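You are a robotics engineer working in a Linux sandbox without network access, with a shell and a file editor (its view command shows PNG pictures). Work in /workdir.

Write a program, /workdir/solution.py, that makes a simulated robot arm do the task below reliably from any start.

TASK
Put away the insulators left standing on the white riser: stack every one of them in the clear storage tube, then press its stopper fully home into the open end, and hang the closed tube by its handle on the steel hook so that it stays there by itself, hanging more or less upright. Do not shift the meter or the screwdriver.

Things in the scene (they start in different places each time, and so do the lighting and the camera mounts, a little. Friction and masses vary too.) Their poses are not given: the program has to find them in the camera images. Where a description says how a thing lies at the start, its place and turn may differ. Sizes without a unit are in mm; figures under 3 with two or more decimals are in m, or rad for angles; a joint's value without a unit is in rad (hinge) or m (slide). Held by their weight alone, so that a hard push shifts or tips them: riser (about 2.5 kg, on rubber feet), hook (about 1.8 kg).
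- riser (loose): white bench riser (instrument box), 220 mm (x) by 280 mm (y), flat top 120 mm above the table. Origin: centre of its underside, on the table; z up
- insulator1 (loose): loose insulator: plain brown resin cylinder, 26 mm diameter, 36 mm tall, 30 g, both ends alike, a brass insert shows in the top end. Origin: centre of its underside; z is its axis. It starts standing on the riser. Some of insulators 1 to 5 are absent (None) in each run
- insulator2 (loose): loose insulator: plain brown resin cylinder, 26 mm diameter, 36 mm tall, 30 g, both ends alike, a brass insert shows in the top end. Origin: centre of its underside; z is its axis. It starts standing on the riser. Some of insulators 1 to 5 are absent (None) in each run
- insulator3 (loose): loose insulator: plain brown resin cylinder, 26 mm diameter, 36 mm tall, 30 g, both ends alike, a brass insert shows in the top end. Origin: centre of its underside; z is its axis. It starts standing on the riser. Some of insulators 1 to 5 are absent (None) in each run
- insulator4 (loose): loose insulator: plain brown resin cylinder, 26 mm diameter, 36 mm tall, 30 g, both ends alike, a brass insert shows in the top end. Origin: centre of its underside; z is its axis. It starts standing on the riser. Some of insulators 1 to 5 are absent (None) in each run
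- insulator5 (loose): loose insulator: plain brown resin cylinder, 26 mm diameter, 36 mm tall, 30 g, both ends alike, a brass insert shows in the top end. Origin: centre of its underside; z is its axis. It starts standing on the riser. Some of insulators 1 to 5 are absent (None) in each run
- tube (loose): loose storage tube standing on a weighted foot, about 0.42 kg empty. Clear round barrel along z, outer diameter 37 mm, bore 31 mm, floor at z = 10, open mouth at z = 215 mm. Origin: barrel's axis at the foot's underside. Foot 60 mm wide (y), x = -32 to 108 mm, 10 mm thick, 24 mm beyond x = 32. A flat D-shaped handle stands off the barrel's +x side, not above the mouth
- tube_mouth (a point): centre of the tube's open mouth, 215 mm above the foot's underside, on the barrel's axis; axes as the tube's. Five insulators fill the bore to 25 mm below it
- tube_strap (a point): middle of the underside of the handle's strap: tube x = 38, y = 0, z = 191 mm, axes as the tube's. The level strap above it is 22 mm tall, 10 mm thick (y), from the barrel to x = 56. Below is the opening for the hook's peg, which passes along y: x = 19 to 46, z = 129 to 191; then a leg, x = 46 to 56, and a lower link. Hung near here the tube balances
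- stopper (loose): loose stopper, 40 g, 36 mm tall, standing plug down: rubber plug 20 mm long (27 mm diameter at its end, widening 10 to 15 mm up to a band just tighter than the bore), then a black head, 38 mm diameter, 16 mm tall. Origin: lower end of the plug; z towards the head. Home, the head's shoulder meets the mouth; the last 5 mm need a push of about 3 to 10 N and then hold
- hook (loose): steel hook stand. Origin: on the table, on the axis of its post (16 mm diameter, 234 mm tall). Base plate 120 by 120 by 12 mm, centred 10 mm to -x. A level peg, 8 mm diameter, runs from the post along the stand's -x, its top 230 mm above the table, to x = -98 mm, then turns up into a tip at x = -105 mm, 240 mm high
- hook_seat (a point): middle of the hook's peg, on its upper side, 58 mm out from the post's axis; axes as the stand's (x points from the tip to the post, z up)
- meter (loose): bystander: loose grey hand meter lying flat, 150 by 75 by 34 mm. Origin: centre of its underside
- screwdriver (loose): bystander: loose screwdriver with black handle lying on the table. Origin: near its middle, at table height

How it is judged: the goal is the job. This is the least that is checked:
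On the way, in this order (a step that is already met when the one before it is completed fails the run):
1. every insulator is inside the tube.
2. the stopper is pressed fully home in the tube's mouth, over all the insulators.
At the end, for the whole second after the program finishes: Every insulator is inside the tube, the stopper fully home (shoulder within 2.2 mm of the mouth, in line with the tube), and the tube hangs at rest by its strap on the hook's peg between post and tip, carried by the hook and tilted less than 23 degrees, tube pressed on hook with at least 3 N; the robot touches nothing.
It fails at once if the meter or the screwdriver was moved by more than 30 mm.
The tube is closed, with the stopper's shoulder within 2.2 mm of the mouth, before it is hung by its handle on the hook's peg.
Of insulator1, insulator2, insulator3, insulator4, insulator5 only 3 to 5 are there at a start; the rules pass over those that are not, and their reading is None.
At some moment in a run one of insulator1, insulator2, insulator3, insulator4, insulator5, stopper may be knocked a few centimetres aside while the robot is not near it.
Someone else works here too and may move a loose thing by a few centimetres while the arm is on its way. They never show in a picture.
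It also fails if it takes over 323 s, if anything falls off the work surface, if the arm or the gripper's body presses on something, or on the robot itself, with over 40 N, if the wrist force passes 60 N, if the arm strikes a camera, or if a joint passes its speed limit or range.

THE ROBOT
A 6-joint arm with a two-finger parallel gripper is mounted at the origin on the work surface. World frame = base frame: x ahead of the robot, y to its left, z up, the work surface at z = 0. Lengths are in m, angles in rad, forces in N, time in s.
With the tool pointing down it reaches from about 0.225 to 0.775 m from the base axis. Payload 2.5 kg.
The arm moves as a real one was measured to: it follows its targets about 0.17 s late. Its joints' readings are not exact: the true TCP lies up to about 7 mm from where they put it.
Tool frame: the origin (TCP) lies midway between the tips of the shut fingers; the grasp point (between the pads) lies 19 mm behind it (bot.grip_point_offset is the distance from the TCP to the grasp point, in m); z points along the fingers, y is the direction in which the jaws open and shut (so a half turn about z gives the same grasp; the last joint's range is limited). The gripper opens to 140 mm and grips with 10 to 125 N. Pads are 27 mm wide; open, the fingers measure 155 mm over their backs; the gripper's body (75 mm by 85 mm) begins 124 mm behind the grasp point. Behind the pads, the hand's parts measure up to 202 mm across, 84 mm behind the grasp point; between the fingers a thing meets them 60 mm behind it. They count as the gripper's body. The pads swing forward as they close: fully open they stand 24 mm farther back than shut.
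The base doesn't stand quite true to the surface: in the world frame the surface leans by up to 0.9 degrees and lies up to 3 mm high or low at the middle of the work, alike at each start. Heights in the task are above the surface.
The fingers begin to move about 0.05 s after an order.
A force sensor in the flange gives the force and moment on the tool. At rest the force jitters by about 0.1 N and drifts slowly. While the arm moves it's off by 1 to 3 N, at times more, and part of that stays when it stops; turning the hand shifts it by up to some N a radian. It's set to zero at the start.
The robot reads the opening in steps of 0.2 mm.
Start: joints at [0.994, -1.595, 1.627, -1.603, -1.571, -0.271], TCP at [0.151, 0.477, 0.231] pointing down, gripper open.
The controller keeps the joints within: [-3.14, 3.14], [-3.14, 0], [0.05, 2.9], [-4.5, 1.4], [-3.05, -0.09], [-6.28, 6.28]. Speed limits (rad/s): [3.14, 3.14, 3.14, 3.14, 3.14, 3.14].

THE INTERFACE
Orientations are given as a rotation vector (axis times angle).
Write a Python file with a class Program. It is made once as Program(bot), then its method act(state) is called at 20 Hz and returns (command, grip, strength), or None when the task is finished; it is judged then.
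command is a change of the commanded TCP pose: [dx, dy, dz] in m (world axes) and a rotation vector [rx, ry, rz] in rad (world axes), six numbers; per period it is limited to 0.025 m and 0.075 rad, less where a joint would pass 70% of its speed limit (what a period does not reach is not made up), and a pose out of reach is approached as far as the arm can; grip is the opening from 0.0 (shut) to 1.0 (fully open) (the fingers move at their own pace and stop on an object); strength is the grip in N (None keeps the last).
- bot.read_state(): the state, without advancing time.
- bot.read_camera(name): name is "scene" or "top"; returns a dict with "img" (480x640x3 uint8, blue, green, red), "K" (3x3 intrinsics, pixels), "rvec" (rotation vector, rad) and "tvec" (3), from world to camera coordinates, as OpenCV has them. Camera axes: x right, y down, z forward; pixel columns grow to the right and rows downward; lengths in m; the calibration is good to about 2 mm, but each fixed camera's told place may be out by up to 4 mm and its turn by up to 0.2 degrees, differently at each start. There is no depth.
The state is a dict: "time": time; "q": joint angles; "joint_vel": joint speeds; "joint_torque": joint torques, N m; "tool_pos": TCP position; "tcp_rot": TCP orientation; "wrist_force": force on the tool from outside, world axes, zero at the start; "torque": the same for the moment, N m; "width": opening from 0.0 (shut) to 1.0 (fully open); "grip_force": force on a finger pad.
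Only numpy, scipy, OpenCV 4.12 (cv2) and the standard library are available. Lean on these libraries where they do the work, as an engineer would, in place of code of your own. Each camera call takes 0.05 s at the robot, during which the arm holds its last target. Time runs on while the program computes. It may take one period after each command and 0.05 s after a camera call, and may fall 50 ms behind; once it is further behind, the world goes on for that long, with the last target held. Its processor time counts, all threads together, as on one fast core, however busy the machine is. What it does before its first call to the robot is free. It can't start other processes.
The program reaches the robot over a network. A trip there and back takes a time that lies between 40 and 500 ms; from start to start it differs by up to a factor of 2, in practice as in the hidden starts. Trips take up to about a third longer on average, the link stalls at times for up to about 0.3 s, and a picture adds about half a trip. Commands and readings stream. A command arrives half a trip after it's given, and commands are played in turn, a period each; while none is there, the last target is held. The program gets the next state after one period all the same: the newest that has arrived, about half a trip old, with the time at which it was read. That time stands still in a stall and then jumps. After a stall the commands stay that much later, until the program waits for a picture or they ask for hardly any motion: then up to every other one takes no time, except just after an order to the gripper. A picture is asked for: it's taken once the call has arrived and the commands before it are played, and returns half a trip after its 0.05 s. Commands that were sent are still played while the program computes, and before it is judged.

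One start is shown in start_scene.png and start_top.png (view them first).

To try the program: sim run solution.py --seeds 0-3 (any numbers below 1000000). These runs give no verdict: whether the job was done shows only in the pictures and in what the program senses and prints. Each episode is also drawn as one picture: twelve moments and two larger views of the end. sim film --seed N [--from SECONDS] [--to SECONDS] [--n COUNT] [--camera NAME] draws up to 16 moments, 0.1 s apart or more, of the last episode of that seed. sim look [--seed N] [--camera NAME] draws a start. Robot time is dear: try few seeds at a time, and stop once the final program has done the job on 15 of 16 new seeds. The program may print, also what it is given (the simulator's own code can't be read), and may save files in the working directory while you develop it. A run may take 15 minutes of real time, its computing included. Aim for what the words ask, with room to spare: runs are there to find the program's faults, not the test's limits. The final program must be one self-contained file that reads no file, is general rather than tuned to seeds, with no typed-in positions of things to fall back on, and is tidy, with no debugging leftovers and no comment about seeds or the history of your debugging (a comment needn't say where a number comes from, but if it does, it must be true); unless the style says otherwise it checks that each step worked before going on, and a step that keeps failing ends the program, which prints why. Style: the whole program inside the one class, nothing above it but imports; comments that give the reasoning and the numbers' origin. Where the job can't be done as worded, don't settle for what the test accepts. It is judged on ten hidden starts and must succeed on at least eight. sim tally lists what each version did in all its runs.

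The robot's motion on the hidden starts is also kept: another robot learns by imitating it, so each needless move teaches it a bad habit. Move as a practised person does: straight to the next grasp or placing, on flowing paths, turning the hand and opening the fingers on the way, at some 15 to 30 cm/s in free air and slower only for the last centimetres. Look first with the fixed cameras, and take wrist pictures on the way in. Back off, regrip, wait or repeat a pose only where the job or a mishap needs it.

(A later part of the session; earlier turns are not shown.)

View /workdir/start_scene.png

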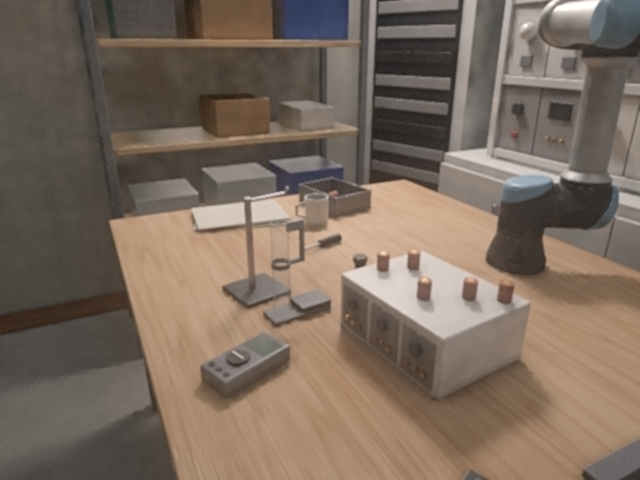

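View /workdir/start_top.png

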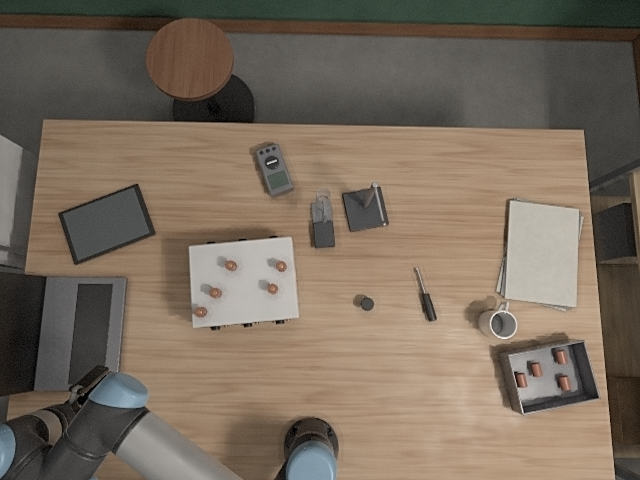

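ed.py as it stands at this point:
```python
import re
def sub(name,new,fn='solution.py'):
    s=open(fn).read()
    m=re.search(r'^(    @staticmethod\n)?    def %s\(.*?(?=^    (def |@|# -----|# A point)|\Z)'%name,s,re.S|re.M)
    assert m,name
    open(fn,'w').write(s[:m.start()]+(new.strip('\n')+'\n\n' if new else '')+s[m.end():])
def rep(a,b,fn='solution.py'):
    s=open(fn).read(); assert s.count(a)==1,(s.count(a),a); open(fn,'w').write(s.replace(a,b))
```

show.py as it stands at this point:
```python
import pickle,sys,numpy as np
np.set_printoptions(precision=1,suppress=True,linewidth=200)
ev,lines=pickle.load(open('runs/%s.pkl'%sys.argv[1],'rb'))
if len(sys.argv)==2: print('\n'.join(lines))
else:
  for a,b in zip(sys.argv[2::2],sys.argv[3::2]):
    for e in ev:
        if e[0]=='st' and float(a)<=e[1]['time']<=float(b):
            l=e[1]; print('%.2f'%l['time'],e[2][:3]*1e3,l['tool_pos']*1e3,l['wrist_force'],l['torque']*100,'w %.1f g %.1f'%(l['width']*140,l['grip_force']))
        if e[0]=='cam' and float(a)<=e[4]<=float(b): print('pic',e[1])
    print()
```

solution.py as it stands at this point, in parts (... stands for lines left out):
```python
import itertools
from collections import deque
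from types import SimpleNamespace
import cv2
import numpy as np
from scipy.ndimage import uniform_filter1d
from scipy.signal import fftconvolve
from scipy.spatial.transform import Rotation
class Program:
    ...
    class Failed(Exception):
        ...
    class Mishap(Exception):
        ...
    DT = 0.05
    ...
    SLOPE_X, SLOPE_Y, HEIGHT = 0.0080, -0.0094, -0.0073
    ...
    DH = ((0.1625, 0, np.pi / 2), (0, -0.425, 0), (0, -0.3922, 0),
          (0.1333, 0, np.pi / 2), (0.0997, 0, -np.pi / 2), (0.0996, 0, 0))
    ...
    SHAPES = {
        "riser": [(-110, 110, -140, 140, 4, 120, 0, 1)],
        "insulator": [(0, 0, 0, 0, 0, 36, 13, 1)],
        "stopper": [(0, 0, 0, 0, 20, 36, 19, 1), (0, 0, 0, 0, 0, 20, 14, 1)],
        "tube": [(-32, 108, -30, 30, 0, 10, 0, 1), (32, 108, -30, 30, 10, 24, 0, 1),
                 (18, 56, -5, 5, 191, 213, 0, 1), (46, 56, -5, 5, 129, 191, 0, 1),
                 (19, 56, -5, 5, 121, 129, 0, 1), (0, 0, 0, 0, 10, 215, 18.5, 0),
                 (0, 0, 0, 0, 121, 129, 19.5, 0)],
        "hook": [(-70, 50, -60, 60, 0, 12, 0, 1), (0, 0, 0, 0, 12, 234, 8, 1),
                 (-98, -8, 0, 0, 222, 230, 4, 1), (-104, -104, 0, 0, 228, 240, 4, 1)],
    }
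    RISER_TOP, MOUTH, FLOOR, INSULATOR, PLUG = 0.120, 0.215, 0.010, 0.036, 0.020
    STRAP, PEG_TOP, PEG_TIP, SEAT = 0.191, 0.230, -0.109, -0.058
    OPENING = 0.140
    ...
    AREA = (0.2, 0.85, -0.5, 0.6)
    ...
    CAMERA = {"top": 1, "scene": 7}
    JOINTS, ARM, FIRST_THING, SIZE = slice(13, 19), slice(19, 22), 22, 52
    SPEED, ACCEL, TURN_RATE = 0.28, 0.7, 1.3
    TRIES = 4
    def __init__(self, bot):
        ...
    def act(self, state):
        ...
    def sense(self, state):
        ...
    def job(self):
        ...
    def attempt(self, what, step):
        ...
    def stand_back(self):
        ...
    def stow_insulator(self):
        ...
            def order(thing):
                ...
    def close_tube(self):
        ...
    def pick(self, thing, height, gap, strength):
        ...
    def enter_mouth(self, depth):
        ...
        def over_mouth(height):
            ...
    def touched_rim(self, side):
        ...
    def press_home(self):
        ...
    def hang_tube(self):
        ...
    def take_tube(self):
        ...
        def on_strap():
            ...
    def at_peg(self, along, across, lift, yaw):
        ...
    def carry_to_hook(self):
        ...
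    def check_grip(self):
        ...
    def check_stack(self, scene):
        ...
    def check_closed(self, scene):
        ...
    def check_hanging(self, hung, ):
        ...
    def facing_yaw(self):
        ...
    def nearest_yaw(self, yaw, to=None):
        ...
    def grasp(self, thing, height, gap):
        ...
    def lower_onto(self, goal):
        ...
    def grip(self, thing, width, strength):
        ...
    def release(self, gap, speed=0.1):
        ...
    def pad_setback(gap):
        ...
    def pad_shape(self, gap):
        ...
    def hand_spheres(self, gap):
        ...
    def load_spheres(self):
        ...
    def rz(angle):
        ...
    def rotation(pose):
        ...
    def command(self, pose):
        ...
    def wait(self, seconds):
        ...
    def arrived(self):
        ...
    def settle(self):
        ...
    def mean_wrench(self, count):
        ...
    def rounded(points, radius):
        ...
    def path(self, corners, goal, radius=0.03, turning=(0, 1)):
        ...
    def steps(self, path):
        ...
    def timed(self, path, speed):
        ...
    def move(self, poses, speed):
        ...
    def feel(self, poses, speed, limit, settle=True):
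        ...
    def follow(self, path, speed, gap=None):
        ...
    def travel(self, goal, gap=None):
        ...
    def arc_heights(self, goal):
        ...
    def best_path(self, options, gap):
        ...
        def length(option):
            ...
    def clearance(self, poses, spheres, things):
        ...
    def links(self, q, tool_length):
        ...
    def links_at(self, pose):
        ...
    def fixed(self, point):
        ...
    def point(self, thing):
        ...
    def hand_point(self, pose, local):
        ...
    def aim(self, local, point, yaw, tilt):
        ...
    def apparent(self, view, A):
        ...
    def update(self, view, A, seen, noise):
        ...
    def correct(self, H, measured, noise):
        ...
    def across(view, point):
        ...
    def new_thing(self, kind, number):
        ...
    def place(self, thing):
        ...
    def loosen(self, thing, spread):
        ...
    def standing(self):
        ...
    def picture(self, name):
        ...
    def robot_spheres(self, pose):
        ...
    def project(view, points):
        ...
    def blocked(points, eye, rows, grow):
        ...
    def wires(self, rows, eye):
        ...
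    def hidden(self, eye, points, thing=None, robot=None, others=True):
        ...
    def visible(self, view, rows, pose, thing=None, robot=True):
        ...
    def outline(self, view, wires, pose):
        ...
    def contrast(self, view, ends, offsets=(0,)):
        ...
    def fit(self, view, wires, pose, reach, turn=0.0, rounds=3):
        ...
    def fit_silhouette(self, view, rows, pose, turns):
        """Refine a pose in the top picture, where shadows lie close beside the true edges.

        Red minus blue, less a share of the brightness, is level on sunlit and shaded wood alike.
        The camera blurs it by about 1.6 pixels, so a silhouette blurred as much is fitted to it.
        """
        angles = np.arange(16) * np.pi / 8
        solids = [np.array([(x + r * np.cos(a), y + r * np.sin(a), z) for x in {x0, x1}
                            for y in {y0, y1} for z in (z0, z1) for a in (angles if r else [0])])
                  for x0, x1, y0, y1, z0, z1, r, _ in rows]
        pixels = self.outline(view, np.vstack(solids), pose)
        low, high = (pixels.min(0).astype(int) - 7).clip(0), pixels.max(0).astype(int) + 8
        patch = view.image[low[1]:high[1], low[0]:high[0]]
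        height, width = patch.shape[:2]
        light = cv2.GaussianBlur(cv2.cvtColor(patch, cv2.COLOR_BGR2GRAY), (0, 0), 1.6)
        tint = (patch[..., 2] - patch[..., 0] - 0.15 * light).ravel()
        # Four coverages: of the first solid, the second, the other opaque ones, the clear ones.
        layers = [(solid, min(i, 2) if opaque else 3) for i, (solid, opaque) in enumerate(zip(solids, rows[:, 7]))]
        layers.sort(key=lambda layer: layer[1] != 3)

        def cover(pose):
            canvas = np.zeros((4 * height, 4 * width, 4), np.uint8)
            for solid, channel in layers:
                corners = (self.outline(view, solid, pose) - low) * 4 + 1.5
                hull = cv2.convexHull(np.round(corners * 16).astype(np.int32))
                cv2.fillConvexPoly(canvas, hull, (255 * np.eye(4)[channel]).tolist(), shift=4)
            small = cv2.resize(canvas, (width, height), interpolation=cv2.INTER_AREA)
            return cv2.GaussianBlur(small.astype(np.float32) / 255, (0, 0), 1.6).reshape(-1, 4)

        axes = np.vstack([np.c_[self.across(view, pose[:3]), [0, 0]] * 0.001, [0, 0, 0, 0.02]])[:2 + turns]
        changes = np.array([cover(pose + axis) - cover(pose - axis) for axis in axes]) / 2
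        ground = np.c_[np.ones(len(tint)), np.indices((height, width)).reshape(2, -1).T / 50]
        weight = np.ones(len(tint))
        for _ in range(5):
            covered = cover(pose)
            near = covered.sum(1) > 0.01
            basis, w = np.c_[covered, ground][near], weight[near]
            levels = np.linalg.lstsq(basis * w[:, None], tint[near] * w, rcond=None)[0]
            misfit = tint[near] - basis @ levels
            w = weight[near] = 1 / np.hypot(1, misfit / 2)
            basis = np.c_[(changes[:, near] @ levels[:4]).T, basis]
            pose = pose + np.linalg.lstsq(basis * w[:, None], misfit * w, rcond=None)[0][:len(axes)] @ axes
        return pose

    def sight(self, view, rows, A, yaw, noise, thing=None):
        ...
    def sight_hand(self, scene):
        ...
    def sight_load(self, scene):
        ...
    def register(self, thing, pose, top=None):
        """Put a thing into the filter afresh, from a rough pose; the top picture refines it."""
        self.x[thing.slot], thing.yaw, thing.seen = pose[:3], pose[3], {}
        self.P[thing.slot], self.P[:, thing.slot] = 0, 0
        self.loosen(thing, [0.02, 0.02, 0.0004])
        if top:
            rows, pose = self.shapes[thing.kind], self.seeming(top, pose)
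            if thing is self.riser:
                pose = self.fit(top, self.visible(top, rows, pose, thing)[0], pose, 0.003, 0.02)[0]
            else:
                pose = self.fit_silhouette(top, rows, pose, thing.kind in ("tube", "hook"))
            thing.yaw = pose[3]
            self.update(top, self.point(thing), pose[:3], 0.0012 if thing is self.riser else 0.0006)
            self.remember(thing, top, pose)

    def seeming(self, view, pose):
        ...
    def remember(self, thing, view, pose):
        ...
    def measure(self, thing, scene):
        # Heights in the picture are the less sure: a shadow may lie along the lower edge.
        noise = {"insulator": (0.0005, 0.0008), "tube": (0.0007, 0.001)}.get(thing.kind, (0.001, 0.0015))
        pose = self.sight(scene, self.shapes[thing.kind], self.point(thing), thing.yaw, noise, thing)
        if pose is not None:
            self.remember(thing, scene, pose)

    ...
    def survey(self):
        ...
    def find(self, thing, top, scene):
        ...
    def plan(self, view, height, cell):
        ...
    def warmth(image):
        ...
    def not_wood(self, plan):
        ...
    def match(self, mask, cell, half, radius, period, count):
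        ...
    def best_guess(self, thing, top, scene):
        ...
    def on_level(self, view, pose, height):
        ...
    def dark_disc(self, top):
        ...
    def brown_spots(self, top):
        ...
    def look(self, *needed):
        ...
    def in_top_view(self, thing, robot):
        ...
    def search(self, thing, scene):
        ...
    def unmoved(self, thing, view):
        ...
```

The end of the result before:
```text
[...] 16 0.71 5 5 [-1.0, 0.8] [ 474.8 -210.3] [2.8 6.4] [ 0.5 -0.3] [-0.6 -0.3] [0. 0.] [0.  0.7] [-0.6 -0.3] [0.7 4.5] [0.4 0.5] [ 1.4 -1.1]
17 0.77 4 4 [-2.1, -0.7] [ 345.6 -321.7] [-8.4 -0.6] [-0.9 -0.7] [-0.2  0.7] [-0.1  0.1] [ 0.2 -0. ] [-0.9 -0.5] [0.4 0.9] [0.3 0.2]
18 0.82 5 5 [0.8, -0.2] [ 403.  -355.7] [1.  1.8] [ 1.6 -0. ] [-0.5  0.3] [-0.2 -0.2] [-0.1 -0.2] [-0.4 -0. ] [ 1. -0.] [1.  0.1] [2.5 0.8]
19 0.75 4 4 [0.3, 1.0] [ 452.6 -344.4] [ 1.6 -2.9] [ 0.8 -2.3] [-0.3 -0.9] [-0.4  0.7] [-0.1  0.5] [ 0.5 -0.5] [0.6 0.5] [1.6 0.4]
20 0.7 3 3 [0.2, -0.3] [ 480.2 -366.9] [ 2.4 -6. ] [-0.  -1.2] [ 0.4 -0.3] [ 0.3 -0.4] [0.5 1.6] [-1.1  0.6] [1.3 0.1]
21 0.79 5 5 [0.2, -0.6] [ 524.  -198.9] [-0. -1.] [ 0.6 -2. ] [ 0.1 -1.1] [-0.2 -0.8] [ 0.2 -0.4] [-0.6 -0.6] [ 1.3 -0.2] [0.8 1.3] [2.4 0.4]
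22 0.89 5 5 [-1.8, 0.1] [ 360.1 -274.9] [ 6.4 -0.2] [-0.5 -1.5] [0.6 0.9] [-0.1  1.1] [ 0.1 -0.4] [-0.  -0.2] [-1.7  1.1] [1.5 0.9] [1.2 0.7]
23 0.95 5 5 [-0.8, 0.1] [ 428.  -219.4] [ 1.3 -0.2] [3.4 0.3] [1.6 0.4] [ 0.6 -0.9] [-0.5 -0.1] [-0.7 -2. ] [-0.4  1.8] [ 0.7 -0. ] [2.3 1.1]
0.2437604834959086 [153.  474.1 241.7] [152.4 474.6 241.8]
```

```bash
cd /workdir; cat > e5.py <<'E'
from ed import *
rep("""        layers = [(solid, min(i, 2) if opaque else 3) for i, (solid, opaque) in enumerate(zip(solids, rows[:, 7]))]
""","""        layers = [(solid, min(i, 2) * turns if row[7] else 3)
                  for i, (solid, row) in enumerate(zip(solids, rows))]
""")
rep("0.0012 if thing is self.riser","0.002 if thing is self.riser")
rep("(0.001, 0.0015))","(0.0012, 0.0025))")
E
python3 e5.py; OMP_NUM_THREADS=1 python3 off.py | cut -c1-45 | head -12; time sim run dev.py --seeds 9; python3 show.py $(ls -t runs | head -1 | cut -c1-6)
```

```text
0 0.91 5 5 [-0.6, -0.5] [ 524.  -129.7] [-5.6
1 0.86 5 5 [-0.1, 0.5] [ 509.7 -231.9] [ 5.4 
2 0.88 5 5 [0.3, -0.9] [ 470.4 -163.8] [0.6 0
3 0.98 5 5 [-0.6, 0.4] [ 447.8 -321.7] [2.9 1
4 0.83 5 5 [-0.5, 0.1] [ 427.  -134.9] [-1.  
5 0.82 5 5 [-1.2, 0.6] [ 459.  -167.6] [-3.7 
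6 0.8 4 4 [1.1, 0.3] [ 445.2 -326.4] [ 2.3 -0
7 0.8 3 3 [-1.2, -0.8] [ 426.  -240.4] [-3.3 
8 0.75 3 3 [1.7, 2.1] [ 338.3 -365.6] [ 4.7 -
9 0.79 4 4 [1.0, 0.0] [ 331.2 -292.9] [ 0.6 -
10 0.81 3 3 [-0.7, 0.4] [ 397.2 -202.3] [1.  
11 0.83 5 5 [0.2, -0.2] [ 344.  -316.2] [-3.7
seed 9: ran (45.83 s, 0.23 s of it while the program computed)
  peaks (forces smoothed over 0.04 s; joint_speed as a share of its limit): {'wrist_N': 20.43, 'joint_speed': 0.41}
  printed:
    id 255201
    16.81 unmoved stopper scene False
    Done: 3 insulators stowed, the tube closed and hung.
seed 9 drawn, picture: /workdir/pics/film_26_9.png
1 run
0.00   inn measure riser [ 4.7 -0. ]
0.00   inn measure insulator [ 4.6 -0.2]
0.00   inn measure insulator [-0.2 -1.2]
0.00   inn measure insulator [ 0.2 -0.2]
0.00   inn measure hook [-1.7  0.9]
0.00   inn measure tube [-1.7  0.5]
0.00   inn measure stopper [0.2 1.7]
0.00 cpu 1.16
3.29   inn sight_hand  [0.8 3.9]
4.48 feel lower_onto False [634.8 265.  145.1]
4.98 grip insulator w 25.1 [ 0.  0. 21.] yaw [60.1  0. ] face 60
7.03   inn sight_load  [1.  0.3]
8.47 feel enter_mouth False [482.  -53.8 229. ]
11.57 feel lower_onto False [527.8 247.4 145.2]
12.07 grip insulator w 25.1 [ 0.1  0.  21. ] yaw [60.1  0. ] face 60
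13.97   inn sight_load  [-0.  -0.1]
15.41 feel enter_mouth False [482.3 -53.1 229.3]
16.81 unmoved stopper scene False
16.81 cpu 0.16
18.29 feel lower_onto False [618.5  51.1 145.2]
18.79 grip insulator w 25.1 [ 0.  0. 21.] yaw [60.1  0. ] face 60
20.39   inn sight_load  [-0.4  0.2]
21.83 feel enter_mouth False [482.3 -53.  229.4]
23.93 cpu 0.08
25.12 feel lower_onto False [ 338.8 -368.4   28.7]
25.68 grip stopper w 36.3 [-0.1  0.  25. ] yaw [60.1  0. ] face 60
28.02   inn sight_load  [ 2.3 -1.4]
28.02 cpu 0.07
29.52 feel enter_mouth False [483.1 -52.6 232.1]
31.52 feel press_home True [483.7 -52.8 221.6]
35.11 feel lower_onto False [518.4 -75.5 201.5]
35.66 grip tube w 6.8 [ 40.7   0.  197.3] yaw [147.6   0. ] face 60
38.56   inn sight_load  [-0.3  1.9]
38.56 cpu 0.07
40.45 feel hang_tube False [ 532.2 -385.6  255.2]
41.40 feel hang_tube True [ 535.2 -384.3  240.4]

real	2m18.276s
user	0m0.082s
sys	0m0.019s
```

View /workdir/pics/film_26_9.png

```bash
cd /workdir; python3 show.py 255201 4.2 5.3 6.6 9.2 29.3 32.3 35.1 36.5 40.2 42.5
```

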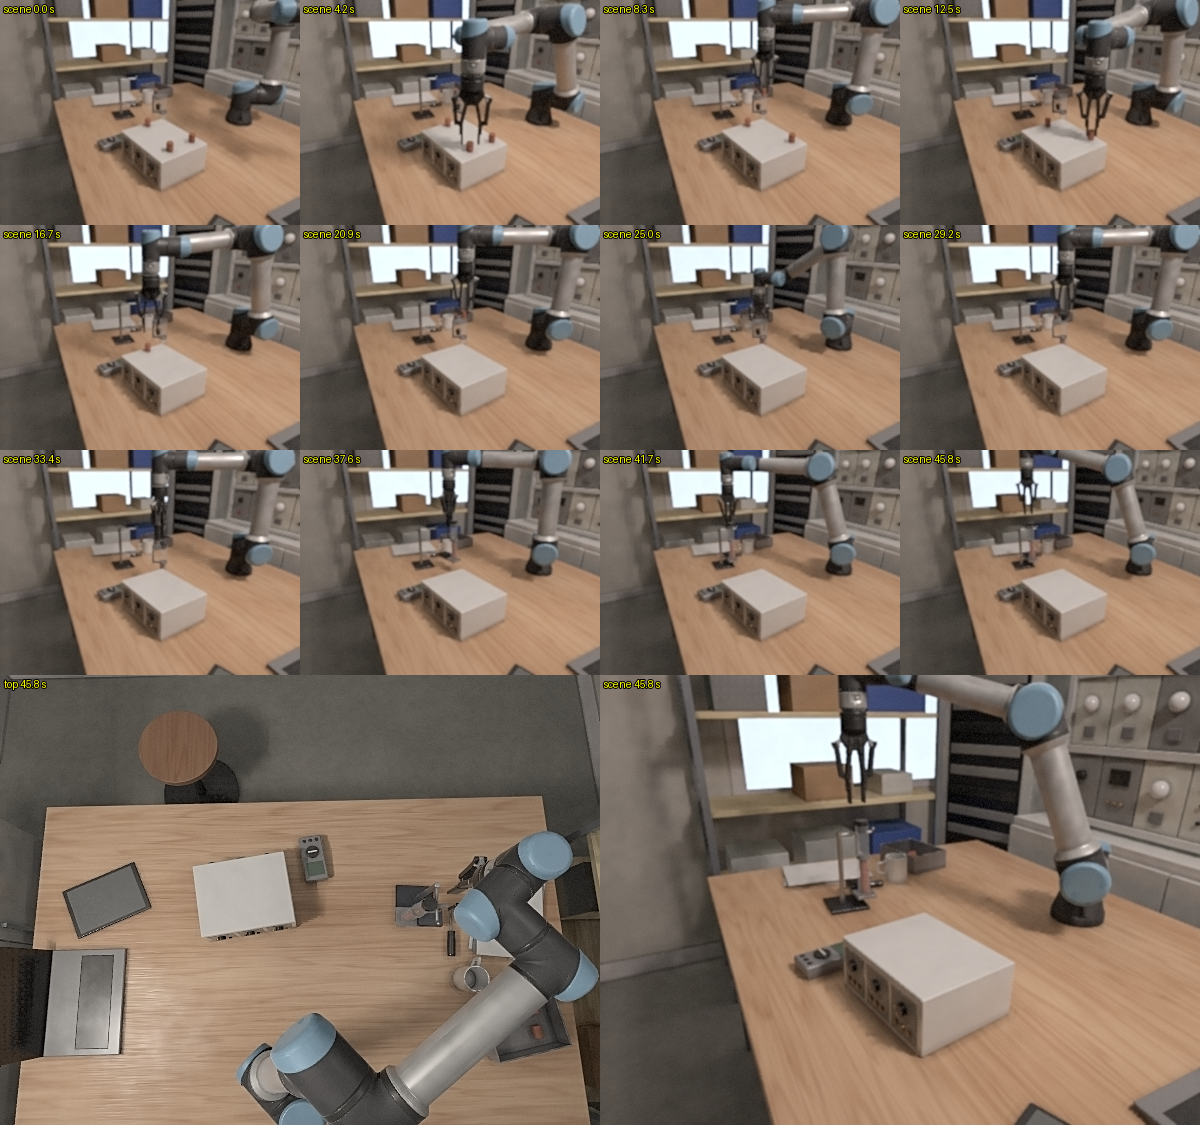

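```text
4.23 [634.8 265.  143.9] [633.6 266.7 151.4] [ 0.  -0.5  0.2] [ 0.6 -0.2  1. ] w 49.9 g 0.0
4.28 [634.8 265.  143.9] [633.6 266.6 148.1] [-0.7 -0.4 -0. ] [0.5 0.5 1.7] w 49.9 g 0.0
4.33 [634.8 265.  143.9] [633.6 266.5 145.2] [-0.5 -0.3 -0.2] [-0.3  1.1 -0.2] w 49.9 g 0.0
4.38 [634.8 265.  143.9] [633.6 266.4 142.9] [-0.3 -0.1 -0.3] [-1.   1.   2.6] w 49.9 g 0.0
4.43 [634.8 265.  143.9] [633.6 266.4 141.4] [-0.6 -0.1 -0.3] [-0.1  1.  -0.2] w 49.9 g 0.0
4.48 [634.8 265.  143.9] [633.6 266.4 140.4] [-0.5 -0.2 -0.2] [-0.3  0.2 -0.1] w 49.9 g 0.0
4.53 [634.8 265.  143.9] [633.6 266.3 139.8] [-0.4 -0.5 -0.1] [-0.2  0.7  0.1] w 49.9 g 0.0
4.58 [634.8 265.  143.9] [633.6 266.3 139.5] [-0.2 -0.6  0.1] [0.7 1.  0.6] w 49.9 g 0.0
4.63 [634.8 265.  143.9] [633.6 266.4 139.4] [-0.1 -1.  -0.1] [1.  0.6 0.8] w 49.9 g 0.0
4.68 [634.8 265.  143.9] [633.6 266.3 139.3] [-0.5 -0.8  0.4] [0.1 1.3 2.1] w 47.0 g 0.0
4.73 [634.8 265.  143.9] [633.6 266.3 139.3] [-0.5 -1.   0.2] [1.4 1.6 2.4] w 42.9 g 0.0
4.78 [634.8 265.  143.9] [633.6 266.3 139.3] [-0.4 -0.8  0.3] [0.8 1.  1.4] w 39.0 g 0.0
4.83 [634.8 265.  143.9] [633.7 266.3 139.2] [-0.3 -0.9  0.2] [-0.3  0.9  1.3] w 35.1 g 0.0
4.88 [634.8 265.  143.9] [633.6 266.3 139.2] [-0.3 -0.7  0.4] [0.5 1.  0.6] w 31.0 g 0.0
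4.93 [634.8 265.  143.9] [633.7 266.3 139.2] [-0.3 -0.7  0.2] [-0.5  0.5  0.7] w 27.0 g 0.0
4.98 [634.8 265.  143.9] [633.7 266.4 139.3] [-0.7 -1.1  0.8] [-4.3  9.6  1.1] w 25.1 g 10.3
5.03 [634.5 264.3 145.8] [633.7 266.4 139.3] [-0.4 -0.7  0.9] [ 0.3 -0.7  0.7] w 25.1 g 10.3
5.08 [633.9 263.  148. ] [633.7 266.3 139.3] [-0.6 -0.8  0.7] [-0.3 -0.8  1.2] w 25.1 g 10.3
5.13 [632.7 260.6 150.8] [633.7 266.4 139.3] [-0.6 -0.4  0.9] [ 0.4 -0.2  1.3] w 25.1 g 10.3
5.18 [630.7 256.4 154.3] [633.6 266.3 139.4] [-0.4 -0.6 -0.3] [2.3 0.8 1.8] w 25.1 g 10.2
5.23 [627.8 250.4 158.2] [633.4 266.1 139.8] [ 0.1 -0.3 -0.8] [ 3.1 -0.8 -0.2] w 25.1 g 10.2
5.28 [624.1 242.7 162.4] [633.1 265.4 141. ] [-0.3 -0.2 -0.8] [ 5.9 -2.4  0.6] w 25.1 g 10.2

6.63 [482.6 -50.3 251.5] [501.4  -6.8 243.9] [-0.3  0.4 -0.3] [-7.9  4.4  1.4] w 25.1 g 10.2
6.68 [481.8 -52.1 249.9] [496.4 -16.9 246.2] [-0.7 -0.6 -0.7] [-11.2   4.4   1.3] w 25.1 g 10.2
6.73 [481.5 -52.8 248.9] [492.  -25.7 247.9] [-0.8 -1.3 -0.1] [-13.1   5.3  -0.1] w 25.1 g 10.2
6.78 [481.3 -53.1 248.3] [488.3 -33.2 248.7] [-0.4 -1.4 -0.5] [-13.1   6.7   0.6] w 25.1 g 10.2
6.83 [481.3 -53.1 248.3] [485.4 -39.1 248.8] [-0.5 -1.1 -0.1] [-13.8   5.5  -0.8] w 25.1 g 10.2
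6.88 [481.3 -53.1 248.3] [483.1 -43.4 248.3] [-0.6 -1.2 -0.3] [-11.3   7.5   1.1] w 25.1 g 10.2
6.93 [481.3 -53.1 248.3] [481.6 -46.4 247.4] [-0.2 -1.1 -0.1] [-10.1   4.8   0.9] w 25.1 g 10.2
6.98 [481.3 -53.1 248.3] [480.6 -48.2 246.7] [-0.5 -0.4 -0.1] [-8.6  3.5 -0.1] w 25.1 g 10.2
7.03 [481.3 -53.1 248.3] [480.  -49.3 246.1] [-0.5 -0.8 -0.9] [-4.3  1.8  0.7] w 25.1 g 10.2
pic scene
7.33 [481.4 -53.2 247.5] [479.3 -50.7 245.4] [ 0.  -0.4 -0.3] [-0.2  0.7  0.9] w 25.1 g 10.2
7.38 [481.5 -53.3 246.5] [479.3 -50.7 245.4] [ 0.1 -0.6 -0.6] [-0.2  0.6  0.3] w 25.1 g 10.2
7.42 [481.6 -53.4 245.5] [479.3 -50.7 245.3] [-0.1 -0.4 -0.7] [-1.6  0.1  0.4] w 25.1 g 10.2
7.47 [481.6 -53.4 244.4] [479.3 -50.7 245.3] [-0.5 -0.5 -0.5] [-1.   0.6  0.9] w 25.1 g 10.2
7.53 [481.7 -53.5 243.3] [479.4 -50.8 245.1] [ 0.1 -0.6 -0.5] [-1.8  0.5  1. ] w 25.1 g 10.2
7.58 [481.7 -53.5 242.2] [479.4 -50.8 244.5] [-0.3 -0.3 -0.1] [-1.4  0.3  1. ] w 25.1 g 10.2
7.62 [481.8 -53.6 241.1] [479.5 -50.9 243.8] [-0.3 -0.1 -0.3] [-0.   0.2 -0.1] w 25.1 g 10.2
7.67 [481.8 -53.6 240. ] [479.6 -51.  242.9] [-0.3 -0.6 -0.1] [-1.   0.2  0.4] w 25.1 g 10.2
7.72 [481.8 -53.6 239. ] [479.6 -51.  241.9] [-0.  -0.7 -0.3] [-0.3  2.   0.9] w 25.1 g 10.2
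7.78 [481.9 -53.7 237.9] [479.7 -51.1 240.9] [-0.3 -0.6 -0.2] [ 0.1  1.  -0. ] w 25.1 g 10.2
7.83 [481.9 -53.7 236.8] [479.7 -51.2 239.9] [-0.1 -0.5 -0.5] [-1.4  1.   0.4] w 25.1 g 10.2
7.88 [481.9 -53.7 235.7] [479.8 -51.3 238.8] [-0.2 -0.5 -0.5] [-0.7  0.3  0.1] w 25.1 g 10.2
7.92 [481.9 -53.7 234.6] [479.8 -51.3 237.7] [-0.2 -0.5 -0.6] [-1.1  0.7  1.3] w 25.1 g 10.2
7.97 [482.  -53.7 233.5] [479.9 -51.3 236.7] [-0.3 -0.3 -0.1] [-0.9  1.5 -0.6] w 25.1 g 10.2
8.03 [482.  -53.8 232.4] [479.9 -51.4 235.6] [-0.6 -0.5 -0.4] [-0.4 -0.1  1.7] w 25.1 g 10.2
8.07 [482.  -53.8 231.4] [480.  -51.4 234.5] [-0.  -0.8 -0.3] [-0.1  1.1  1.5] w 25.1 g 10.2
8.12 [482.  -53.8 230.3] [480.  -51.4 233.4] [-0.4 -0.8 -0.5] [-0.5  0.3 -0.1] w 25.1 g 10.2
8.18 [482.  -53.8 229.2] [480.  -51.5 232.3] [-0.6 -0.6 -0.2] [0.6 1.6 0.3] w 25.1 g 10.2
8.22 [482.  -53.8 228.2] [480.1 -51.5 231.2] [-0.3 -0.6 -0.4] [-0.5  1.7  0.5] w 25.1 g 10.2
8.28 [482.  -53.8 227.6] [480.1 -51.5 230.1] [-0.2 -0.7 -0.4] [-1.8  1.7  1.2] w 25.1 g 10.2
8.32 [482.  -53.8 227.4] [480.1 -51.5 229.1] [-0.9 -0.9 -0.4] [-0.8 -0.   1.8] w 25.1 g 10.2
8.38 [482.  -53.8 227.4] [480.1 -51.6 228. ] [-0.5 -0.8 -0.4] [-1.6  1.2  1.7] w 25.1 g 10.2
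8.43 [482.  -53.8 227.4] [480.1 -51.6 226.9] [-0.8 -0.6 -0.5] [-0.4  0.5  0.3] w 25.1 g 10.2
8.47 [482.  -53.8 227.4] [480.1 -51.6 226.1] [-0.4 -0.6  0. ] [0.1 0.5 0.9] w 25.1 g 10.2
8.53 [482.  -53.8 227.4] [480.1 -51.6 225.4] [-0.8 -0.9 -0.3] [-0.4  0.3  0. ] w 25.1 g 10.2
8.57 [482.  -53.8 227.4] [480.1 -51.6 224.9] [-0.6 -0.5 -0.4] [-0.8  0.9  0.2] w 25.1 g 10.2
8.62 [482.  -53.8 227.4] [480.1 -51.6 224.7] [-0.3 -0.7 -0.1] [-1.1  1.  -0.1] w 25.1 g 10.2
8.68 [482.  -53.8 227.4] [480.2 -51.6 224.6] [-0.3 -0.4 -0.1] [-0.8  0.5  0.2] w 28.7 g 0.0
8.72 [482.  -53.8 227.4] [480.2 -51.6 224.5] [-0.4 -0.1  0.1] [-1.6 -0.3  0.5] w 33.5 g 0.0
8.78 [482.1 -53.  229. ] [480.2 -51.6 224.5] [-0.1 -0.4  0.2] [-1.3  0.7  0.9] w 38.6 g 0.0
8.82 [482.4 -51.3 230.7] [480.2 -51.6 224.5] [-0.3 -0.1 -0.1] [-1.8  1.8  0.9] w 41.6 g 0.0
8.88 [482.9 -48.  232.4] [480.2 -51.6 224.4] [-0.2 -0.3  0. ] [-1.4  1.1  0.3] w 42.1 g 0.0
8.93 [483.7 -42.4 233.8] [480.1 -51.5 224.5] [-0.4 -0.6 -0.3] [-2.8  1.5  1.6] w 42.1 g 0.0
8.97 [484.9 -34.9 234.7] [480.2 -51.2 225. ] [-0.3 -0.8 -0.3] [-4.2  1.2  1. ] w 42.1 g 0.0
9.03 [486.3 -25.7 234.9] [480.3 -50.4 225.9] [-0.7 -1.  -0.7] [-7.3  0.9 -0.4] w 42.1 g 0.0
9.07 [487.9 -14.9 234.6] [480.6 -48.7 227.2] [-0.9 -1.3 -0.4] [-11.5   2.3   1.1] w 42.1 g 0.0
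9.12 [489.8  -2.5 233.7] [481.1 -45.7 228.5] [-0.7 -2.   0. ] [-12.7   1.8   1.2] w 42.1 g 0.0
9.18 [491.8  10.7 232.5] [481.9 -41.  229.7] [-0.3 -1.4  0.4] [-14.4   3.1   0.9] w 42.1 g 0.0

29.32 [483.2 -52.7 230.7] [481.2 -50.4 233.3] [-0.6 -0.6 -0.8] [-0.8 -0.4  0.9] w 36.3 g 19.6
29.37 [483.2 -52.7 230.5] [481.2 -50.4 232.2] [-0.3 -0.6 -0.3] [-0.7  0.9  1.7] w 36.3 g 19.6
29.42 [483.2 -52.7 230.5] [481.2 -50.4 231.1] [-0.1 -0.6 -0.2] [-0.3  0.8  0.7] w 36.3 g 19.6
29.47 [483.2 -52.7 230.5] [481.2 -50.4 230. ] [-0.2 -1.3 -0.4] [-0.2  1.5  0.7] w 36.3 g 19.6
29.52 [483.2 -52.7 230.5] [481.2 -50.4 229.1] [-0.5 -0.6 -0.5] [-0.4  1.3  0.4] w 36.3 g 19.6
29.57 [483.2 -52.7 230.3] [481.3 -50.4 228.5] [-0.3 -1.2 -0.5] [-1.5  1.2  1.2] w 36.3 g 19.6
29.62 [483.2 -52.7 230.1] [481.3 -50.5 228.1] [-0.  -1.3 -0.1] [0.6 1.6 1.5] w 36.3 g 19.6
29.67 [483.2 -52.7 229.8] [481.3 -50.5 227.8] [-0.4 -1.  -0.4] [-1.   2.2  2.1] w 36.3 g 19.6
29.72 [483.2 -52.7 229.5] [481.3 -50.4 227.7] [-0.2 -1.2 -0.4] [-0.1  1.5  1.6] w 36.3 g 19.6
29.77 [483.2 -52.7 229.2] [481.3 -50.5 227.5] [-0.2 -0.8 -0.2] [-1.   0.7  1.1] w 36.3 g 19.6
29.82 [483.2 -52.7 228.9] [481.3 -50.5 227.4] [-0.4 -0.7 -0.2] [-0.7  0.8  0.6] w 36.3 g 19.6
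29.87 [483.2 -52.7 228.6] [481.3 -50.5 227.1] [-0.7 -0.9 -0.2] [-1.2  1.7  1.1] w 36.3 g 19.6
29.92 [483.2 -52.7 228.3] [481.3 -50.5 226.9] [-0.6 -0.6  0. ] [-0.9  1.   3. ] w 36.3 g 19.6
29.97 [483.2 -52.7 228. ] [481.3 -50.5 226.6] [-0.3 -0.5 -0.4] [0.2 0.8 1. ] w 36.3 g 19.6
30.02 [483.2 -52.7 227.7] [481.3 -50.5 226.4] [-0.2 -0.6 -0.3] [-0.5  1.5  1.4] w 36.3 g 19.6
30.07 [483.2 -52.7 227.4] [481.3 -50.5 226.1] [-0.3 -0.4 -0.2] [-0.6  1.   0.4] w 36.3 g 19.6
30.12 [483.2 -52.7 227.1] [481.3 -50.5 225.8] [-0.2 -1.  -0.4] [0.3 0.4 1.2] w 36.3 g 19.6
30.17 [483.2 -52.7 226.8] [481.3 -50.5 225.5] [-0.  -0.6 -0.2] [-1.3 -1.3  1. ] w 36.3 g 19.6
30.22 [483.2 -52.7 226.5] [481.3 -50.5 225.2] [ 0.1 -0.8  0.2] [-1.  -5.7  1.7] w 36.3 g 19.7
30.27 [483.2 -52.7 226.2] [481.4 -50.5 225. ] [ 0.3 -0.9  0.8] [ -2.3 -12.8   0.3] w 36.3 g 19.7
30.32 [483.2 -52.7 226. ] [481.4 -50.5 224.7] [ 0.6 -0.6  0.6] [ -3.1 -18.1   0.5] w 36.3 g 19.7
30.37 [483.2 -52.7 225.7] [481.5 -50.5 224.4] [ 0.7 -0.6  1. ] [ -3.4 -27.6   0.7] w 36.3 g 19.7
30.42 [483.2 -52.7 225.4] [481.5 -50.5 224.2] [ 1.  -1.   1.3] [ -4.  -34.5   0.6] w 36.3 g 19.7
30.47 [483.2 -52.7 225.1] [481.6 -50.6 223.9] [ 0.9 -0.6  1.9] [ -4.5 -42.6   0.6] w 36.3 g 19.7
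30.52 [483.2 -52.7 224.8] [481.6 -50.6 223.7] [ 1.1 -0.6  2. ] [ -5.9 -49.4   1.9] w 36.3 g 19.7
30.57 [483.2 -52.7 224.5] [481.7 -50.6 223.5] [ 1.  -0.7  3.2] [ -3.4 -48.9   2. ] w 36.3 g 19.8
30.62 [483.2 -52.7 224.2] [481.7 -50.6 223.2] [ 1.5 -0.8  3.8] [ -2.9 -49.3   1.5] w 36.3 g 19.9
30.67 [483.2 -52.7 223.9] [481.7 -50.6 223. ] [ 1.4 -0.6  4. ] [ -6.8 -50.3  -1.8] w 36.3 g 19.9
30.72 [483.2 -52.7 223.6] [481.7 -50.6 222.7] [ 1.4 -1.1  2.4] [ -6.9 -58.5   2.4] w 36.3 g 19.8
30.77 [483.2 -52.7 223.3] [481.7 -50.6 222.4] [ 1.4 -0.3  4.3] [  1.7 -51.1   0.1] w 36.3 g 19.8
30.82 [483.2 -52.7 223. ] [481.7 -50.6 222.1] [ 1.4 -0.2  5. ] [  6.5 -45.3   0.2] w 36.3 g 19.9
30.87 [483.2 -52.7 222.7] [481.8 -50.6 221.9] [ 1.  -0.4  5.6] [  9.4 -41.    1.1] w 36.3 g 19.9
30.92 [483.2 -52.7 222.4] [481.8 -50.6 221.6] [ 1.  -0.3  6.7] [ 12.9 -34.5   0.4] w 36.3 g 20.0
30.97 [483.2 -52.7 222.1] [481.8 -50.6 221.4] [0.6 0.1 7. ] [ 15.1 -28.    0.5] w 36.3 g 20.0
31.02 [483.2 -52.7 221.8] [481.8 -50.6 221.1] [0.3 0.2 7.6] [ 18.5 -21.5   0.6] w 36.3 g 20.1
31.07 [483.2 -52.7 221.6] [481.8 -50.6 220.9] [-0.   0.3  8.1] [ 20.8 -13.9   0. ] w 36.3 g 20.2
31.12 [483.2 -52.7 221.3] [481.8 -50.6 220.7] [-0.1  0.3  8.7] [23.3 -6.9  0.5] w 36.3 g 20.2
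31.17 [483.2 -52.7 221. ] [481.8 -50.6 220.4] [-0.4  0.3  9.4] [26.2  0.1  0.5] w 36.3 g 20.3
31.22 [483.2 -52.7 220.7] [481.9 -50.6 220.2] [-0.7  0.6 10. ] [27.7  8.7 -0. ] w 36.3 g 20.3
31.27 [483.2 -52.7 220.4] [481.9 -50.6 219.9] [-0.9  0.4 10.8] [29.8 16.3  1.2] w 36.3 g 20.4
31.32 [483.2 -52.7 220.1] [481.9 -50.6 219.7] [-1.1  0.8 11.4] [32.3 22.2 -0. ] w 36.3 g 20.4
31.37 [483.2 -52.7 219.8] [481.9 -50.7 219.4] [-1.6  0.6 12.6] [35.6 31.4 -0.2] w 36.3 g 20.5
31.42 [483.2 -52.7 219.5] [481.9 -50.7 219.2] [-2.1  0.5 13.2] [38.9 42.  -0.2] w 36.3 g 20.5
31.47 [483.2 -52.7 219.2] [481.9 -50.7 218.9] [-1.9  0.8 14.2] [40.9 48.6 -0.7] w 36.3 g 20.6
31.52 [483.5 -52.7 220.8] [481.9 -50.7 218.7] [-2.   0.9 14.1] [42.  54.4  0.6] w 36.3 g 20.6
31.57 [483.5 -52.7 220.8] [481.9 -50.7 218.4] [-3.3  0.6 16.7] [45.8 80.5  1.4] w 36.3 g 20.8
31.62 [483.5 -52.7 220.8] [481.9 -50.7 218.3] [-4.6  1.4 20.4] [ 56.6 129.7   0.2] w 36.3 g 21.1
31.67 [483.5 -52.7 220.8] [482.  -50.7 218.3] [-4.8  1.8 20.2] [ 57.7 143.5   0.7] w 36.3 g 21.1
31.72 [483.5 -52.7 220.8] [481.9 -50.7 218.4] [-4.   0.7 14.7] [ 44.  109.6  -0. ] w 36.3 g 20.7
31.77 [483.5 -52.7 220.8] [481.9 -50.7 218.4] [-3.2  0.5 12.3] [38.7 94.5  0.2] w 36.3 g 20.5
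31.82 [483.5 -52.7 220.8] [481.9 -50.6 218.4] [-3.   0.5 10.6] [37.6 82.4  1.2] w 36.3 g 20.4
31.87 [483.5 -52.7 220.8] [481.9 -50.7 218.5] [-2.9  0.5  9.9] [34.2 74.8  1.5] w 36.3 g 20.3
31.92 [483.5 -52.7 220.8] [481.9 -50.6 218.3] [-0.3 -0.7 -0.3] [-1.1 -3.1  1.8] w 39.8 g 0.0
31.97 [483.5 -52.7 220.8] [481.7 -50.6 218. ] [-0.1 -0.6 -0.3] [-0.9 -0.   1.1] w 44.8 g 0.0
32.02 [483.6 -52.8 222.2] [481.7 -50.6 217.9] [ 0.  -0.6 -0.3] [-0.9 -0.8  1.5] w 49.8 g 0.0
32.07 [483.9 -53.  224.4] [481.7 -50.6 217.9] [-0.3 -0.8 -0.1] [-0.9  0.1  0.8] w 53.4 g 0.0
32.12 [484.3 -53.3 226.8] [481.7 -50.6 217.8] [-0.5 -0.5 -0.3] [-0.5  0.8 -0.3] w 54.0 g 0.0
32.17 [484.9 -53.7 228.9] [481.7 -50.6 217.9] [-0.7 -0.6 -0.7] [ 0.3 -0.5  0.6] w 54.0 g 0.0
32.22 [485.6 -54.1 230.5] [481.7 -50.6 218.4] [-0.5 -0.6 -0.5] [-0.1  0.4  0.5] w 54.0 g 0.0
32.27 [486.2 -54.5 231.9] [481.8 -50.7 219.4] [-0.5 -0.6 -0.6] [1.1 1.3 0.4] w 54.0 g 0.0

35.11 [518.4 -75.6 200.2] [516.7 -73.6 199.1] [-1.6  2.5 -0.1] [-2.7  0.7 -0. ] w 34.0 g 0.0
35.16 [518.4 -75.6 200.2] [516.7 -73.6 198.5] [-1.2  2.2 -0. ] [-2.8  0.1 -1.1] w 34.0 g 0.0
35.21 [518.4 -75.6 200.2] [516.8 -73.6 198.2] [-1.8  2.6  0.2] [-2.6 -0.4 -1.3] w 34.0 g 0.0
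35.26 [518.4 -75.6 200.2] [516.8 -73.6 198. ] [-1.5  2.7 -0.3] [-2.5 -0.3 -1.4] w 34.0 g 0.0
35.31 [518.4 -75.6 200.2] [516.8 -73.6 197.9] [-1.4  2.4 -0. ] [-2.9 -0.  -1.9] w 31.0 g 0.0
35.36 [518.4 -75.6 200.2] [516.8 -73.6 197.9] [-1.5  2.7 -0.3] [-2.8  0.5 -3.3] w 27.0 g 0.0
35.41 [518.4 -75.6 200.2] [516.8 -73.6 197.8] [-1.2  2.4  0.1] [-3.1 -0.2 -2.7] w 22.9 g 0.0
35.46 [518.4 -75.6 200.2] [516.8 -73.6 197.8] [-1.4  2.6 -0.1] [-1.3 -1.6 -2.2] w 19.0 g 0.0
35.51 [518.4 -75.6 200.2] [516.8 -73.7 197.8] [-1.3  2.2  0.3] [-3.   0.2 -1.7] w 15.0 g 0.0
35.56 [518.4 -75.6 200.2] [516.8 -73.6 197.8] [-0.7  4.1  0.3] [ 37.9 -24.8  -0.4] w 10.9 g 0.6
35.61 [518.4 -75.6 200.2] [517.  -73.6 198. ] [-0.7  2.3  0.4] [-14.8 -27.5 -11.2] w 8.0 g 38.3
35.66 [518.4 -75.6 200.2] [517.  -73.6 198.1] [-1.3  3.5  1.9] [18.1 -1.  -4.6] w 6.8 g 59.2
35.71 [518.4 -75.6 202.2] [517.  -73.6 198.1] [-1.4  3.5  2.6] [21.1 -3.1 -4.2] w 6.8 g 59.3
35.76 [518.4 -75.6 204.9] [517.  -73.6 198.1] [-1.2  3.4  2.9] [22.4 -2.8 -3.5] w 6.8 g 59.3
35.81 [518.4 -75.6 208.9] [517.  -73.6 198.1] [-1.3  3.4  2.8] [22.1 -5.3 -4.6] w 6.8 g 59.3
35.86 [518.3 -75.9 214.8] [516.9 -73.6 198.1] [-0.5  2.6 -1.2] [ -6.1 -29.1  -2.4] w 6.8 g 58.9
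35.91 [518.  -76.8 222.5] [516.6 -73.6 198.4] [-1.3  2.5 -6.7] [ -9.7 -10.7  -1.8] w 6.8 g 58.4
35.96 [517.4 -78.7 231.3] [516.4 -73.5 199.5] [-2.   2.9 -6.7] [ 3.1 10.7 -1.6] w 6.8 g 58.4
36.01 [516.4 -82.  240.3] [516.3 -73.5 201.7] [-1.6  2.8 -7. ] [-3.7 -2.4 -0.6] w 6.8 g 58.4
36.06 [514.9 -86.8 248.6] [516.3 -73.6 205.4] [-0.8  3.  -7. ] [-2.8 -7.6 -1. ] w 6.8 g 58.4
36.11 [513.  -93.2 255.5] [516.1 -73.9 210.5] [-0.3  2.9 -7.3] [ 6.9  1.5 -1.2] w 6.8 g 58.4
36.16 [ 510.7 -100.7  260.8] [515.8 -74.8 217. ] [-0.7  3.4 -6.7] [11.3 -6.1 -1. ] w 6.8 g 58.4
36.21 [ 508.2 -108.9  264.6] [515.4 -76.6 224.5] [-1.3  3.2 -6.8] [17.8 -8.1 -1.5] w 6.8 g 58.4
36.26 [ 505.6 -117.3  266.8] [514.6 -79.5 232.5] [-1.3  3.6 -5.8] [21.2 -8.3 -1.5] w 6.8 g 58.4
36.31 [ 503.1 -125.6  268. ] [513.3 -83.6 240.2] [-1.4  4.  -5.2] [18.6 -9.8  0.7] w 6.8 g 58.5
36.36 [ 500.6 -133.6  268.4] [511.7 -89.  247.1] [-0.7  3.8 -5.6] [15.3 -9.4 -0.9] w 6.8 g 58.5
36.41 [ 498.3 -141.3  268.5] [509.7 -95.4 253. ] [-0.8  3.  -5. ] [10.6 -6.  -0. ] w 6.8 g 58.5
36.46 [ 496.  -148.8  268.5] [ 507.5 -102.7  257.5] [-1.   2.3 -5. ] [ 2.9 -4.2 -0.2] w 6.8 g 58.5

40.20 [ 533.7 -385.6  254.6] [ 520.  -384.   265.3] [-0.8  0.4 -6.1] [-6.4 -2.8 -1.9] w 6.8 g 58.4
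40.25 [ 534.5 -385.2  251.8] [ 522.5 -384.   263.9] [-0.1  0.4 -5.4] [-7.1 -3.  -1.5] w 6.8 g 58.4
40.30 [ 535.  -384.9  249.2] [ 524.9 -383.9  262.3] [-0.2  0.4 -5.4] [-8.3 -3.6 -0.5] w 6.8 g 58.4
40.35 [ 535.2 -384.6  247.2] [ 526.9 -383.7  260.4] [-0.2  0.2 -4.9] [-8.2 -4.6 -2.2] w 6.8 g 58.4
40.40 [ 535.3 -384.4  246.1] [ 528.7 -383.5  258.2] [ 0.4  0.3 -5.1] [-7.9 -5.4 -1.6] w 6.8 g 58.4
40.45 [ 535.3 -384.4  245.8] [ 530.1 -383.1  255.7] [-0.   0.6 -5.1] [-7.1 -6.1 -1.1] w 6.8 g 58.4
40.50 [ 535.3 -384.4  245.5] [ 531.2 -382.8  253.2] [ 0.1  0.4 -5.1] [-5.9 -6.6 -1.6] w 6.8 g 58.4
40.55 [ 535.3 -384.4  245.2] [ 532.  -382.5  250.9] [ 0.5  0.9 -6.2] [-6.6 -4.8 -1.2] w 6.8 g 58.4
40.60 [ 535.3 -384.4  244.8] [ 532.4 -382.2  248.9] [ 0.1  0.6 -6.4] [-5.7 -1.5 -1. ] w 6.8 g 58.4
40.65 [ 535.3 -384.4  244.4] [ 532.7 -382.1  247.6] [-0.1  0.1 -6.3] [-4.9 -2.5 -0.8] w 6.8 g 58.4
40.70 [ 535.3 -384.4  244. ] [ 532.9 -381.9  246.6] [-0.1  0.2 -6.2] [-6.  1.  1.] w 6.8 g 58.4
40.75 [ 535.3 -384.4  243.6] [ 533.  -381.9  246. ] [ 0.3  0.4 -6. ] [-4.2 -0.3 -0.4] w 6.8 g 58.4
40.80 [ 535.3 -384.4  243.2] [ 533.1 -381.9  245.5] [-0.2  0.3 -5.8] [-6.4  0.2 -1.8] w 6.8 g 58.4
40.85 [ 535.3 -384.4  242.8] [ 533.1 -381.9  245. ] [ 0.1  0.5 -5.9] [-6.3  1.1  0.1] w 6.8 g 58.4
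40.90 [ 535.3 -384.4  242.4] [ 533.1 -381.9  244.6] [-0.1  0.1 -6.2] [-6.2  1.  -0.7] w 6.8 g 58.4
40.95 [ 535.3 -384.4  242. ] [ 533.2 -381.9  244.2] [ 0.2  0.1 -5.7] [-6.2  0.6  0.1] w 6.8 g 58.4
41.00 [ 535.3 -384.4  241.6] [ 533.2 -381.9  243.8] [-0.   0.2 -5.5] [-6.9  0.4 -1.5] w 6.8 g 58.4
41.05 [ 535.3 -384.4  241.2] [ 533.2 -381.9  243.4] [-0.3  0.  -5.5] [-6.7  0.5 -0.6] w 6.8 g 58.4
41.10 [ 535.3 -384.4  240.8] [ 533.2 -381.9  243. ] [ 0.   0.6 -5.6] [-6.1  1.3  0.1] w 6.8 g 58.4
41.15 [ 535.3 -384.4  240.4] [ 533.2 -381.9  242.5] [-0.2  0.3 -5.6] [-5.7  2.  -0.6] w 6.8 g 58.4
41.20 [ 535.3 -384.4  240. ] [ 533.2 -381.9  242.2] [ 0.2  0.4 -5.7] [-6.7  1.7 -0.4] w 6.8 g 58.4
41.25 [ 535.3 -384.4  239.6] [ 533.2 -381.9  241.8] [ 0.   0.1 -5.8] [-6.   0.7 -0.7] w 6.8 g 58.4
41.30 [ 535.3 -384.4  239.2] [ 533.2 -381.9  241.3] [ 0.1  0.3 -5.8] [-7.3  0.8  1. ] w 6.8 g 58.4
41.35 [ 535.3 -384.4  238.8] [ 533.2 -381.9  241.1] [-0.8  1.  -1.5] [21.2 28.5  0.6] w 6.8 g 58.9
41.40 [ 535.2 -384.3  239.8] [ 533.3 -382.   241. ] [-1.5  1.3  1.5] [40.1 44.5  1.7] w 6.8 g 59.2
41.45 [ 535.2 -384.3  239.8] [ 533.3 -382.   240.9] [-1.7  2.   4.1] [53.5 57.3  1.4] w 6.8 g 59.4
41.50 [ 535.2 -384.3  239.8] [ 533.3 -382.   240.7] [-2.6  2.4  7.2] [76.6 81.9  2.2] w 6.8 g 59.7
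41.55 [ 535.2 -384.3  239.8] [ 533.4 -382.1  240.7] [-2.4  2.6  8.2] [79.4 80.3  1.8] w 6.8 g 59.9
41.60 [ 535.2 -384.3  239.8] [ 533.4 -382.   240.7] [-0.5  1.2  4.7] [30.9 18.1 -0.8] w 8.4 g 33.5
41.65 [ 535.2 -384.3  239.8] [ 533.4 -382.   240.7] [0.  0.8 2.4] [11.1  5.5 -1.4] w 9.7 g 7.4
41.70 [ 535.2 -384.3  239.8] [ 533.4 -382.   240.6] [-0.1  0.4 -0.1] [-2.   0.1 -1.8] w 11.1 g 0.0
41.75 [ 535.2 -384.3  239.8] [ 533.3 -382.   240.4] [-0.4  0.4 -0.5] [-2.4  2.  -0.9] w 12.7 g 0.0
41.80 [ 535.2 -384.3  239.8] [ 533.3 -382.   240.4] [-0.1  0.5 -0. ] [-1.6  1.6  0.3] w 14.0 g 0.0
41.85 [ 535.2 -384.3  239.8] [ 533.3 -382.   240.4] [ 0.   0.4 -0. ] [-1.7  2.  -1.3] w 15.6 g 0.0
41.90 [ 535.2 -384.3  239.8] [ 533.3 -382.   240.4] [ 0.3  0.7 -0.2] [-1.   1.2 -1.8] w 17.1 g 0.0
41.95 [ 535.2 -384.3  239.8] [ 533.3 -382.   240.4] [ 0.   0.8 -0.3] [-2.2  1.7 -0.1] w 18.6 g 0.0
42.00 [ 535.2 -384.3  239.8] [ 533.3 -382.   240.4] [-0.1  0.7 -0. ] [-2.1  2.4 -1. ] w 20.0 g 0.0
42.05 [ 535.2 -384.3  239.8] [ 533.3 -382.   240.4] [-0.2  0.8 -0.3] [-1.9  1.1 -0.8] w 21.5 g 0.0
42.10 [ 535.2 -384.3  239.8] [ 533.3 -382.   240.4] [-0.2  0.4  0.1] [-1.1  1.3 -0.7] w 23.1 g 0.0
42.15 [ 535.2 -384.3  239.8] [ 533.3 -382.   240.4] [-0.3  0.7 -0.1] [-1.7  1.1 -0.6] w 24.6 g 0.0
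42.20 [ 535.2 -384.3  239.8] [ 533.3 -382.   240.4] [-0.3  0.5 -0.2] [-2.3  1.4 -0.6] w 26.0 g 0.0
42.25 [ 535.2 -384.3  239.8] [ 533.3 -382.   240.4] [-0.2  0.5 -0.1] [-3.   0.5 -1.6] w 27.5 g 0.0
42.30 [ 535.2 -384.3  239.8] [ 533.3 -382.   240.4] [ 0.1  0.5 -0.1] [-2.6  1.7 -0.9] w 29.1 g 0.0
42.35 [ 535.2 -384.3  239.8] [ 533.3 -382.   240.4] [ 0.   0.2 -0.3] [-2.1  1.9  0.5] w 30.6 g 0.0
42.40 [ 535.2 -384.3  241.3] [ 533.3 -382.   240.4] [-0.3  0.8 -0. ] [-2.8  1.5 -0.9] w 32.1 g 0.0
42.45 [ 535.2 -384.3  243.9] [ 533.3 -382.   240.4] [-0.1  0.4 -0.2] [-1.5  1.9 -2.1] w 33.5 g 0.0
42.50 [ 535.2 -384.3  248.2] [ 533.3 -382.   240.4] [-0.   0.5  0.2] [-0.4  1.8 -1. ] w 34.0 g 0.0
```

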